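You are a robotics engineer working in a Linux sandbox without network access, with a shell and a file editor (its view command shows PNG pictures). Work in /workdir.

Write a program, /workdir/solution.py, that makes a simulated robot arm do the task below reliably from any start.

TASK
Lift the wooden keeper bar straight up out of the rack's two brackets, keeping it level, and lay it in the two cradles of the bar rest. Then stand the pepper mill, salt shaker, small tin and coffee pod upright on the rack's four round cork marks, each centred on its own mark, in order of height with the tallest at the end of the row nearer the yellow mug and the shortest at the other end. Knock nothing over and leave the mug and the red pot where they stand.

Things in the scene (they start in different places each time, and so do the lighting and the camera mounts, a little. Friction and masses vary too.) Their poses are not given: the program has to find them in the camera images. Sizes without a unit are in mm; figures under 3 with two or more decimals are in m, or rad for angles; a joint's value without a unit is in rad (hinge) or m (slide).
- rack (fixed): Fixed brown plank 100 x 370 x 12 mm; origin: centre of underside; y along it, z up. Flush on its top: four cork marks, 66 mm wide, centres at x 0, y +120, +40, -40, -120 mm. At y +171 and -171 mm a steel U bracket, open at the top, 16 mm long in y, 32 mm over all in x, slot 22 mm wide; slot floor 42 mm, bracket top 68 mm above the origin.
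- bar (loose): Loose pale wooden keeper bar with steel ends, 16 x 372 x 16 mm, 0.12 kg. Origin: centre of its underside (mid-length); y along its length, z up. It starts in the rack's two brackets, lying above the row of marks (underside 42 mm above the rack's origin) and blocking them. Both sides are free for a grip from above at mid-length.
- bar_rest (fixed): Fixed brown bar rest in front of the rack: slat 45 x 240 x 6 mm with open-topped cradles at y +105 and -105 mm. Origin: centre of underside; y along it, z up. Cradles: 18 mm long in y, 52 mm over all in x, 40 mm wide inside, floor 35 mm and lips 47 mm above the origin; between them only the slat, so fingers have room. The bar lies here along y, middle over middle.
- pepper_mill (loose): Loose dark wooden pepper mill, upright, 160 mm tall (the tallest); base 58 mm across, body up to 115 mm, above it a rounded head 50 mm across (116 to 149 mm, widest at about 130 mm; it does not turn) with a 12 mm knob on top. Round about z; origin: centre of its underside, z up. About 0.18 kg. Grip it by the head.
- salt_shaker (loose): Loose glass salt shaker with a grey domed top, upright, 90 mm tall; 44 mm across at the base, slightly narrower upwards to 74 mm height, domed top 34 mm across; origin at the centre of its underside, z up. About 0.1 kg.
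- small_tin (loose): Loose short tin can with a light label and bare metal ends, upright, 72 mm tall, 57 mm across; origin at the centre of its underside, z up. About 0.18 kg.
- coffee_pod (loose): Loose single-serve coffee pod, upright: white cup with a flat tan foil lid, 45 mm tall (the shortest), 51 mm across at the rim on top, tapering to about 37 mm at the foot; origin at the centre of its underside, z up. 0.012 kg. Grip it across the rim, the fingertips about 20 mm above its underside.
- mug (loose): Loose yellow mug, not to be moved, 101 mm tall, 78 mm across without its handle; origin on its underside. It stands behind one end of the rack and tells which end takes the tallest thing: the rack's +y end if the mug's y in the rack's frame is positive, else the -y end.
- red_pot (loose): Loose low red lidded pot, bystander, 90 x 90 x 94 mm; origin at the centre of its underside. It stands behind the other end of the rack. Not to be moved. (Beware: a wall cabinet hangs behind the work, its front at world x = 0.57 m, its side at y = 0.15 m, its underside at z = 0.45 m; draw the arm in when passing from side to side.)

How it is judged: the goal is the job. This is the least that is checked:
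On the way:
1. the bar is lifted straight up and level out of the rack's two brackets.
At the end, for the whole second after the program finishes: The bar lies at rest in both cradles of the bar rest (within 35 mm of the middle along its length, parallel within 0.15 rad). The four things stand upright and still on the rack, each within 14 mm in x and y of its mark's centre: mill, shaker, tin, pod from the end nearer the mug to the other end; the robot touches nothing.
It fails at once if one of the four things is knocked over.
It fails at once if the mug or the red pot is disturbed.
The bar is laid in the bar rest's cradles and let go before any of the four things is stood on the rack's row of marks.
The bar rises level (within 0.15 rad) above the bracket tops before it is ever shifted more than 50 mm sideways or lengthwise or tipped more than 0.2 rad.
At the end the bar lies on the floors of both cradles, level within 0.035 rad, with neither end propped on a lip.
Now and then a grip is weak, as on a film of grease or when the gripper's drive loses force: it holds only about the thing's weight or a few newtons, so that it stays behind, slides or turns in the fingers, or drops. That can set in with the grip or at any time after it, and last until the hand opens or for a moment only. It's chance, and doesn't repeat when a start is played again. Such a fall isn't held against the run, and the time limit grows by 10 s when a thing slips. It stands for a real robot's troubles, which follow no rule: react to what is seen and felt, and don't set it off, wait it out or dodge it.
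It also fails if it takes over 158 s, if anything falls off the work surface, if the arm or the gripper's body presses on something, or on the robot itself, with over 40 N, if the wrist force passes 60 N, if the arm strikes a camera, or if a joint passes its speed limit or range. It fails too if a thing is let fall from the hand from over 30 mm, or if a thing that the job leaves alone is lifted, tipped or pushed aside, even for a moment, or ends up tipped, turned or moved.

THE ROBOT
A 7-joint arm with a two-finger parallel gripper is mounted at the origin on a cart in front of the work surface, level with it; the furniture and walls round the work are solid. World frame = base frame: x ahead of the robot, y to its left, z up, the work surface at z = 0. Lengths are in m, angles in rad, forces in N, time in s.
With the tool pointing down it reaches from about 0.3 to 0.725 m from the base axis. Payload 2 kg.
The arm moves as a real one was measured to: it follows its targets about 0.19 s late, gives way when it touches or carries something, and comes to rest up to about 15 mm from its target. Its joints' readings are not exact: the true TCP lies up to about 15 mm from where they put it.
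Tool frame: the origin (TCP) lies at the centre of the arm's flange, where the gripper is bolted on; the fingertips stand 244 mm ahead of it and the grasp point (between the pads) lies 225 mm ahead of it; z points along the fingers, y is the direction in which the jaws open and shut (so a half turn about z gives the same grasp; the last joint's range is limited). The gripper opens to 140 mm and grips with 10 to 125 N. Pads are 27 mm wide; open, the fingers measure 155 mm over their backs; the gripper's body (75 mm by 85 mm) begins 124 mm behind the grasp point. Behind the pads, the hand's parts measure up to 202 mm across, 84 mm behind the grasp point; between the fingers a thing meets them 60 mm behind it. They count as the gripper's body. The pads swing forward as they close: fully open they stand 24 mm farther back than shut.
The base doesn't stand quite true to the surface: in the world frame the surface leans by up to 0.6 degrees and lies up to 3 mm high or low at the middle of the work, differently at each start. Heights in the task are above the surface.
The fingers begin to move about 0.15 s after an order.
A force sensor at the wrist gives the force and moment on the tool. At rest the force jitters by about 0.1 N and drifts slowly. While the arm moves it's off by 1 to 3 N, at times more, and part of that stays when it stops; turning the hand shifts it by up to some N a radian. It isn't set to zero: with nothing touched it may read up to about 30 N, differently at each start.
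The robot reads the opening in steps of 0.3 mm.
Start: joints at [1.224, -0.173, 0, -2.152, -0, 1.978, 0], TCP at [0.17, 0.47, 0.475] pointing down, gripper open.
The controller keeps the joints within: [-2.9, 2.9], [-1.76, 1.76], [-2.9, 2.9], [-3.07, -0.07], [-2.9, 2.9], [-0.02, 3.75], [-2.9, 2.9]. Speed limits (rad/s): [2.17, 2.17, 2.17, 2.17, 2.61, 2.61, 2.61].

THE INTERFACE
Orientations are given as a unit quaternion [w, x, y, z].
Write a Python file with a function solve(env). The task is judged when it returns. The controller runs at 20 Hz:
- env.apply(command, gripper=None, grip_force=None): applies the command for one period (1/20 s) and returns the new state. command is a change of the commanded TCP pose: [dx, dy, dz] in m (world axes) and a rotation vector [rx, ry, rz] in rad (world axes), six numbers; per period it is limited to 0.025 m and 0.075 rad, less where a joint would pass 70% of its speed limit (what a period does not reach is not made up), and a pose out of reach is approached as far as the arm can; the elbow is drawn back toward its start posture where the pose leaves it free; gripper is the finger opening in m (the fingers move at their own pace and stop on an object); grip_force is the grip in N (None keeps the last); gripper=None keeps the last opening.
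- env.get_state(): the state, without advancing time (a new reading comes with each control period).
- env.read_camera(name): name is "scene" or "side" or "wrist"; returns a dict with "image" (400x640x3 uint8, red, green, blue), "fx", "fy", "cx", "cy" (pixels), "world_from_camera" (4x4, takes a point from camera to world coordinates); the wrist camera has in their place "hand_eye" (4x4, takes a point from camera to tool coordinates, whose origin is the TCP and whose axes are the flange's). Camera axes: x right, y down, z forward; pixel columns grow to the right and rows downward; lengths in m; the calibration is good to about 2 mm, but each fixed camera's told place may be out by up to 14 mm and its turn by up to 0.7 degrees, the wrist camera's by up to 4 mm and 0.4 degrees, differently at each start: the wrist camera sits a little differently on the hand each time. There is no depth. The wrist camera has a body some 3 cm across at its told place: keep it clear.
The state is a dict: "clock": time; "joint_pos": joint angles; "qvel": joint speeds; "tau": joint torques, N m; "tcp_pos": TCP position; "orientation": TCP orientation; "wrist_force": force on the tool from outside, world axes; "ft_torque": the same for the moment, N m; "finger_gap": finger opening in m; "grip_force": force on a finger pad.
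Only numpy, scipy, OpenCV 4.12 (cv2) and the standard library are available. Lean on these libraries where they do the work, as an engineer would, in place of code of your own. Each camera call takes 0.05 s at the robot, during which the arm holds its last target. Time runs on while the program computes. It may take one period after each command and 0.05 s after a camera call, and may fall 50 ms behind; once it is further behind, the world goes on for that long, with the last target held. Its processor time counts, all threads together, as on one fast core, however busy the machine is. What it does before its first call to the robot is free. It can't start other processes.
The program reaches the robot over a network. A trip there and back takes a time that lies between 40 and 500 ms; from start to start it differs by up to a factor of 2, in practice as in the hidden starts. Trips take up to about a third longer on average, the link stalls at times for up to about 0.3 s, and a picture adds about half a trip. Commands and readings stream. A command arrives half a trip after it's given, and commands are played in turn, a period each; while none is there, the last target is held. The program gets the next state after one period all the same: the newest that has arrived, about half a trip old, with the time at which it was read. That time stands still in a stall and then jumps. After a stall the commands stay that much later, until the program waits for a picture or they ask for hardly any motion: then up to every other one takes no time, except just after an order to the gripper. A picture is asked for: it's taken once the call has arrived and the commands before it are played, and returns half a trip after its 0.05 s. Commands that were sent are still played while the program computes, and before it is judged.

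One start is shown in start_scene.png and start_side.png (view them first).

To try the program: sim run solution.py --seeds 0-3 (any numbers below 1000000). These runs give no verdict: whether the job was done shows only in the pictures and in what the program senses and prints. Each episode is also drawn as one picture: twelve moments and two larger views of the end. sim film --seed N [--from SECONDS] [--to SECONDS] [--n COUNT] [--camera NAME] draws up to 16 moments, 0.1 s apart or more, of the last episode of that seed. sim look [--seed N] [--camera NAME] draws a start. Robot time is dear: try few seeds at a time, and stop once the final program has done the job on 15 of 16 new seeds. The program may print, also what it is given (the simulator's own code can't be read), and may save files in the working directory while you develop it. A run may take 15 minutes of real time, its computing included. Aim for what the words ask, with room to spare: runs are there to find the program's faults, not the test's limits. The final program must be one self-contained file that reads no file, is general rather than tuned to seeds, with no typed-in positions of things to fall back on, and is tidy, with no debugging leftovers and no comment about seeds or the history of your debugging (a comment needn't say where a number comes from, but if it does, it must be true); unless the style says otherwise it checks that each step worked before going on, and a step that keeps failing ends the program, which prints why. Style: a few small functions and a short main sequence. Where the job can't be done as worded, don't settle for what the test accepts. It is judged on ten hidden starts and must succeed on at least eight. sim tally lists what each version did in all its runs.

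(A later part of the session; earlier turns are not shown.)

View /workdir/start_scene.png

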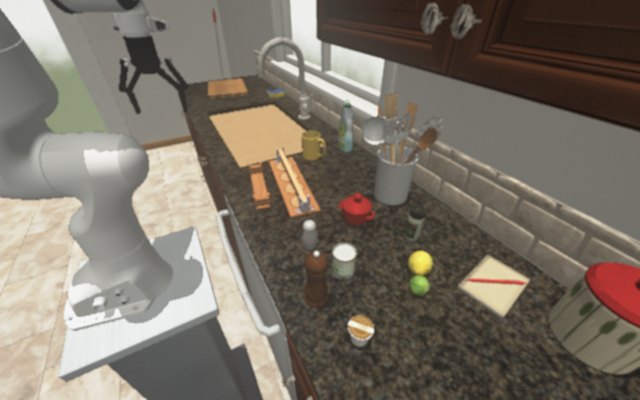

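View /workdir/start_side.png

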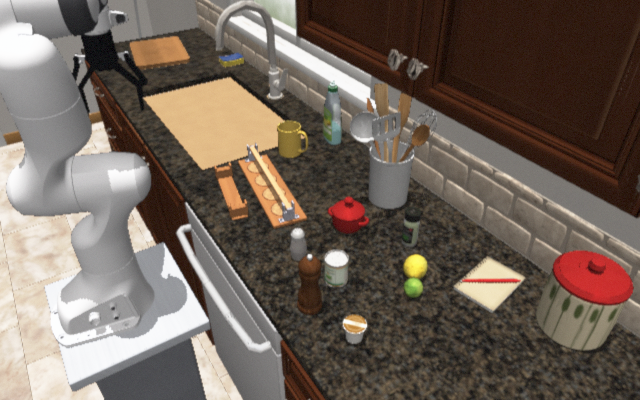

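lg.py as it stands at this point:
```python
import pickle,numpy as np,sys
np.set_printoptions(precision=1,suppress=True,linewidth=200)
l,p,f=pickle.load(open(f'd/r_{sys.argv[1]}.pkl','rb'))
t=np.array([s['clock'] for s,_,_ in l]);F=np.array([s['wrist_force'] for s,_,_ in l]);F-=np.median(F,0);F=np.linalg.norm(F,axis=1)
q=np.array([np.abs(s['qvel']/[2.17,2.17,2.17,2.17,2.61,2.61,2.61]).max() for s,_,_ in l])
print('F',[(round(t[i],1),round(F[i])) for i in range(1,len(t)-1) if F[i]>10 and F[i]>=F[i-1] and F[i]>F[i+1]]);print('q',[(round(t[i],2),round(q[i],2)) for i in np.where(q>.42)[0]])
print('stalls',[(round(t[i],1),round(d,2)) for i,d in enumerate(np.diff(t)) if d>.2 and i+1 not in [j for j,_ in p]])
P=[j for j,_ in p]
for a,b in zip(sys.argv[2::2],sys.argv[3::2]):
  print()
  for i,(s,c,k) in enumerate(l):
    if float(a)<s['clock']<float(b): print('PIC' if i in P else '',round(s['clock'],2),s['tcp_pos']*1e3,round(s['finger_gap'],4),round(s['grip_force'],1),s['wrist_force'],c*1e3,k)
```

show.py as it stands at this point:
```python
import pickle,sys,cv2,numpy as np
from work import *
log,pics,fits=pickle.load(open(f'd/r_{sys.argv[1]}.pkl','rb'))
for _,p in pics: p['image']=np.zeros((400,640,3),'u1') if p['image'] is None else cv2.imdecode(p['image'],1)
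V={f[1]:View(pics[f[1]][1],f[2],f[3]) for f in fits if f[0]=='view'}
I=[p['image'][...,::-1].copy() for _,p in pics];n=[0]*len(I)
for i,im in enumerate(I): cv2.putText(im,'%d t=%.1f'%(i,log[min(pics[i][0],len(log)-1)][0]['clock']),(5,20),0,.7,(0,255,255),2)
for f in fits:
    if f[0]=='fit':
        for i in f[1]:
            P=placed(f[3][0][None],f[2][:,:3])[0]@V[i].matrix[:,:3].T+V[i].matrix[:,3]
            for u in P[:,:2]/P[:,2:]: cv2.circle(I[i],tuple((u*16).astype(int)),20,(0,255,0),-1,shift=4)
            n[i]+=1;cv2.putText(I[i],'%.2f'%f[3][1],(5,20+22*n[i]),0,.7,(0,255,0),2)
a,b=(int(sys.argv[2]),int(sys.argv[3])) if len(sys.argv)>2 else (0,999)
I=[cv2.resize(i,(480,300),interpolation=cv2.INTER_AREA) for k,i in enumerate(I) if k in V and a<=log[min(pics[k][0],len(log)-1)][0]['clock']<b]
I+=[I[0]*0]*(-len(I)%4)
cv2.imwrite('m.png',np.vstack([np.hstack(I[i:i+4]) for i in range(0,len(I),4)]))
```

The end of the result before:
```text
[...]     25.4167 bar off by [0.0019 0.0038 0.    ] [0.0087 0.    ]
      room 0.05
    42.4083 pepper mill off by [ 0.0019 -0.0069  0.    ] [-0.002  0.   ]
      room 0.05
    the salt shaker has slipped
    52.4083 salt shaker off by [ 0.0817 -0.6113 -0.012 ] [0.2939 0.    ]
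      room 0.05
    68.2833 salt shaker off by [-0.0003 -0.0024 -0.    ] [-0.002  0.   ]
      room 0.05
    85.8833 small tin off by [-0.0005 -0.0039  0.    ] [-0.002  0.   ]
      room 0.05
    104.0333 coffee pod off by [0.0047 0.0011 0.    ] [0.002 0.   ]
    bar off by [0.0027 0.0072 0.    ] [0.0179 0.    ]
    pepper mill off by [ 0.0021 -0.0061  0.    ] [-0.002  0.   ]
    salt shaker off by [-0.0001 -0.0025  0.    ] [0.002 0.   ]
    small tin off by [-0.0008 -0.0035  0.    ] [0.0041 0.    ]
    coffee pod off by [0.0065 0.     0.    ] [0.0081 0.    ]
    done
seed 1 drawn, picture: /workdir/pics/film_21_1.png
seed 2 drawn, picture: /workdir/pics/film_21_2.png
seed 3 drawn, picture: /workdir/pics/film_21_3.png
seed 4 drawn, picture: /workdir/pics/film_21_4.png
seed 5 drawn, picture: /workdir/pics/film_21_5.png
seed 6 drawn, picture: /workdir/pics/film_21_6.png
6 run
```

```bash
cd /workdir; sed -n '/^seed 4: ran/,/^seed 1 drawn/p' o1.txt | cut -c1-150 | grep -v 'off by' | head -120; python3 lg.py 16453 | cut -c1-400; python3 show.py 16453
```

View /workdir/m.png

```text
seed 4: ran (45.38 s, 3.26 s of it while the program computed)
  peaks (forces smoothed over 0.04 s; joint_speed as a share of its limit): {'wrist_N': 20.71, 'joint_speed': 0.52}
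  printed:
    key 16453
    mug [ 0.0022 73.694 ] [ 0.628  -0.0281  0.0512]
    red pot [29.5363  0.0084] [0.6909 0.3733 0.0512]
    [ 0.0265 -0.0027  0.023   0.0054  0.0081  0.0162] [0.0024 0.0016 0.    ] [ 0.5162  0.2118  0.0013 -0.3811  0.    ]
      sighted bar [ 0.0116 -0.0046  0.      0.0081  0.    ] 0.1
      found again [ 0.5164  0.211   0.035  -0.3885 -0.0571]
      sighted bar [ 0.012  -0.0049  0.      0.0161  0.    ] 0.09
      found again [ 0.5158  0.2096  0.0355 -0.3848 -0.0302]
      sighted bar [ 0.0116 -0.0047  0.      0.0108  0.    ] 0.09
      found again [ 0.5174  0.2121  0.0373 -0.3851 -0.0386]
      sighted bar [ 0.0121 -0.0049  0.      0.0081  0.    ] 0.11
      found again [ 0.5185  0.2108  0.033  -0.3871 -0.0496]
    stopped: the bar is not in place after 4 tries
seed 5: ran (140.58 s, 0.63 s of it while the program computed)
  peaks (forces smoothed over 0.04 s; joint_speed as a share of its limit): {'wrist_N': 11.19, 'joint_speed': 0.52}
  printed:
    key 03187
    mug [ 0.0018 70.256 ] [ 0.5998 -0.0463  0.0525]
    red pot [20.4526  0.0061] [0.6698 0.3539 0.0525]
    [ 0.0161  0.0047  0.0087  0.0116 -0.0005  0.0224] [0.0043 0.0022 0.    ] [ 0.5081  0.2207  0.0025 -0.3264  0.    ]
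      sighted bar [-0.0005  0.0002  0.      0.0108  0.    ] 0.13
      gap 0.013588 61.53637647628784 16.2167
      seat [0. 0. 0.] [0. 0. 0.] 0.013588 61.040157079696655
      seat [0. 0. 0.] [0. 0. 0.] 0.013588 61.05668663978577
      touch -0.0027440095780867308 (array([-0.0018, -0.0019,  0.0002]), array([-0.0016,  0.0027,  0.0002]))
      sighted bar [ 0.0019 -0.0007  0.     -0.0054  0.    ] 0.34
      room 0.05
      sighted coffee pod [0.002 0.007 0.    0.    0.   ] 0.46
      gap 0.048664 14.880449390038848 32.3083
      seat [-0.0015  0.0005  0.    ] [-0.  0.  0.] 0.048664 14.902014858344046
      seat [-0.0015  0.0005  0.    ] [ 0.0035 -0.0005  0.    ] 0.048664 14.90578491566339
    the coffee pod has slipped
      touch -0.0003820147367664048 (array([-0.002 ,  0.0017, -0.0021]), array([ 0.0045,  0.0037, -0.0053]))
      sighted coffee pod [ 0.004  -0.0015  0.      0.      0.    ] 0.46
      room 0.05
      sighted coffee pod [-0.0005 -0.0005  0.      0.      0.    ] 0.46
      gap 0.048664 14.916613961031544 45.55
    the coffee pod has slipped
      touch -0.016043196278486677 (array([-0.0007,  0.0001,  0.003 ]), array([-0.0006, -0.0003, -0.0002]))
      sighted coffee pod [ 0.0015 -0.0005  0.      0.      0.    ] 0.5
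      room 0.05
      sighted coffee pod [-0.0005  0.      0.      0.      0.    ] 0.5
      gap 0.048664 14.89240778144449 52.7583
      seat [-0.001  0.001  0.   ] [-0.0005 -0.0005  0.    ] 0.048664 14.901228501803416
      seat [-0.001  0.001  0.   ] [0.     0.0005 0.    ] 0.048664 14.903297434602791
      seat [-0.001  0.001  0.   ] [-0.0015 -0.0015  0.    ] 0.048664 14.904874658045628
      touch 0.005200018747158579 (array([ 0.0031,  0.0018, -0.0021]), array([-0.0013,  0.0036,  0.0068]))
      sighted coffee pod [-0.0044 -0.0054  0.      0.      0.    ] 0.42
      sighted coffee pod [-0.0002 -0.0005  0.      0.      0.    ] 0.41
      gap 0.048664 14.941714887588233 69.05
      seat [-0.0045  0.001   0.    ] [0.0005 0.0005 0.    ] 0.048664 14.899022958107153
      seat [-0.0045  0.001   0.    ] [ 0. -0.  0.] 0.048664 14.902338247777465
      seat [-0.0045  0.001   0.    ] [ 0.001  -0.0015  0.    ] 0.048664 14.902643065790642
      touch -2.531052450236576e-05 (array([-0.0005, -0.0009, -0.002 ]), array([-0.0034, -0.0006, -0.0004]))
      sighted coffee pod [-0.0017 -0.0021  0.      0.      0.    ] 0.42
      room 0.05
      sighted small tin [0.0025 0.0025 0.     0.     0.    ] 0.55
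      gap 0.055931999999999996 40.682322747584294 86.7083
      seat [-0.003   0.0005  0.    ] [ 0.001  -0.0005  0.    ] 0.055931999999999996 40.45880697695793
      seat [-0.003   0.0005  0.    ] [0. 0. 0.] 0.055931999999999996 40.41899570356918
      seat [-0.003   0.0005  0.    ] [ 0.001  -0.0005  0.    ] 0.055931999999999996 40.4144467843264
      touch 0.005243864592387702 (array([-0.0016,  0.0022, -0.0019]), array([0.0084, 0.0053, 0.0031]))
      sighted small tin [ 0.     -0.0047  0.      0.      0.    ] 0.6
      room 0.05
      sighted salt shaker [0.0025 0.0035 0.     0.     0.    ] 0.55
      gap 0.033496 38.795029079628875 107.2833
      seat [-0.002   0.0005  0.    ] [-0.     -0.0005  0.    ] 0.033496 38.7078201786062
      seat [-0.002   0.0005  0.    ] [-0.     -0.0005  0.    ] 0.033496 38.71108644299966
      seat [-0.002   0.0005  0.    ] [-0.0015  0.      0.    ] 0.033496 38.713365706425975
      touch 0.00603389592542182 (array([ 0.0027,  0.0023, -0.002 ]), array([ 0.0044,  0.007 , -0.0011]))
      sighted salt shaker [-0.0003 -0.0057  0.      0.      0.    ] 0.48
      room 0.05
      sighted pepper mill [0.002  0.0025 0.     0.     0.    ] 0.54
      gap 0.045503999999999996 49.94542665313929 124.9667
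      seat [-0.001  0.001  0.   ] [ 0.     -0.0005  0.    ] 0.045503999999999996 49.52686832752079
      seat [-0.001  0.001  0.   ] [-0.     -0.0005  0.    ] 0.045503999999999996 49.53598026651889
      seat [-0.001  0.001  0.   ] [0.001  0.0005 0.    ] 0.045503999999999996 49.53832805156708
      touch 0.0030144214299243632 (array([-0.0028, -0.0008, -0.0021]), array([-0.0006,  0.0003,  0.0005]))
      sighted pepper mill [ 0.0006 -0.0013  0.      0.      0.    ] 0.55
      sighted bar [ 0.0023 -0.0009  0.     -0.0081  0.    ] 0.26
      sighted pepper mill [-0.0016 -0.0016  0.      0.      0.    ] 0.42
      sighted salt shaker [-0.0032 -0.0032  0.      0.      0.    ] 0.49
      sighted small tin [-0.0008 -0.004   0.      0.      0.    ] 0.48
      sighted coffee pod [-0.0005 -0.0046  0.      0.      0.    ] 0.32
    done
seed 6: ran (107.8 s, 0.57 s of it while the program computed)
  peaks (forces smoothed over 0.04 s; joint_speed as a share of its limit): {'wrist_N': 9.66, 'joint_speed': 0.51}
  printed:
    key 07283
    mug [18.8428  0.0116] [0.6741 0.3602 0.0588]
    red pot [  0.0015 180.1176] [ 0.6031 -0.0514  0.0587]
    [ 0.0257 -0.004   0.0186  0.004   0.0093  0.0174] [-0.0007  0.0028  0.    ] [ 0.5031  0.2066  0.0088 -0.2959  0.    ]
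      sighted bar [ 0.0005 -0.0001  0.      0.0054  0.    ] 0.11
      gap 0.013271999999999999 61.542617082595825 16.0
      seat [0. 0. 0.] [0. 0. 0.] 0.013271999999999999 61.06281638145447
      seat [0. 0. 0.] [0. 0. 0.] 0.013271999999999999 61.09649062156677
      touch 0.0007087776385957386 (array([-0.0014, -0.0005, -0.002 ]), array([ 0.0004, -0.0007, -0.0089]))
      sighted bar [ 0.0015 -0.0003  0.      0.0054  0.    ] 0.23
      room 0.05
      sighted pepper mill [0.001 0.003 0.    0.    0.   ] 0.55
      gap 0.043924 49.822548183146864 31.3333
      seat [-0.001  -0.0005  0.    ] [-0.0005  0.      0.    ] 0.043924 49.55829683749471
      seat [-0.001  -0.0005  0.    ] [ 0. -0.  0.] 0.043924 49.56248403468635
      seat [-0.001  -0.0005  0.    ] [-0.0005 -0.      0.    ] 0.043924 49.56334064248949
      touch 0.0027085413342750053 (array([ 0.0015,  0.0044, -0.002 ]), array([0.0099, 0.0103, 0.0017]))
      sighted pepper mill [ 0.     -0.0068  0.      0.      0.    ] 0.56
      room 0.05
      sighted salt shaker [0.001 0.003 0.    0.    0.   ] 0.37
      gap 0.033811999999999995 39.06612434613635 49.35
    the salt shaker has slipped
      touch 0.002769667147903554 (array([-0.0031, -0.0008, -0.002 ]), array([-0.0072,  0.015 , -0.0026]))
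      sighted salt shaker [ 0.003 -0.001  0.     0.     0.   ] 0.41
      room 0.05
      sighted salt shaker [ 0.0005 -0.0005  0.      0.      0.    ] 0.41
      gap 0.033496 39.05834202164442 55.6333
      seat [-0.0015  0.0005  0.    ] [-0.0005  0.      0.    ] 0.033496 38.76348826732283
      seat [-0.0015  0.0005  0.    ] [-0.0005  0.      0.    ] 0.033496 38.7697453801411
F [(np.float64(14.0), 14), (np.float64(14.3), 19), (np.float64(14.4), 19), (np.float64(29.7), 16), (np.float64(29.9), 18), (np.float64(30.0), 18), (np.float64(38.6), 19), (np.float64(39.0), 21)]
q [(np.float64(9.78), np.float64(0.42)), (np.float64(9.82), np.float64(0.44)), (np.float64(9.87), np.float64(0.45)), (np.float64(9.9), np.float64(0.45)), (np.float64(9.96), np.float64(0.47)), (np.float64(10.02), np.float64(0.48)), (np.float64(10.07), np.float64(0.49)), (np.float64(10.12), np.float64(0.5)), (np.float64(10.18), np.float64(0.51)), (np.float64(10.22), np.float64(0.51)), (np.float64(10
stalls [(np.float64(33.8), np.float64(0.25)), (np.float64(37.3), np.float64(0.24))]
```

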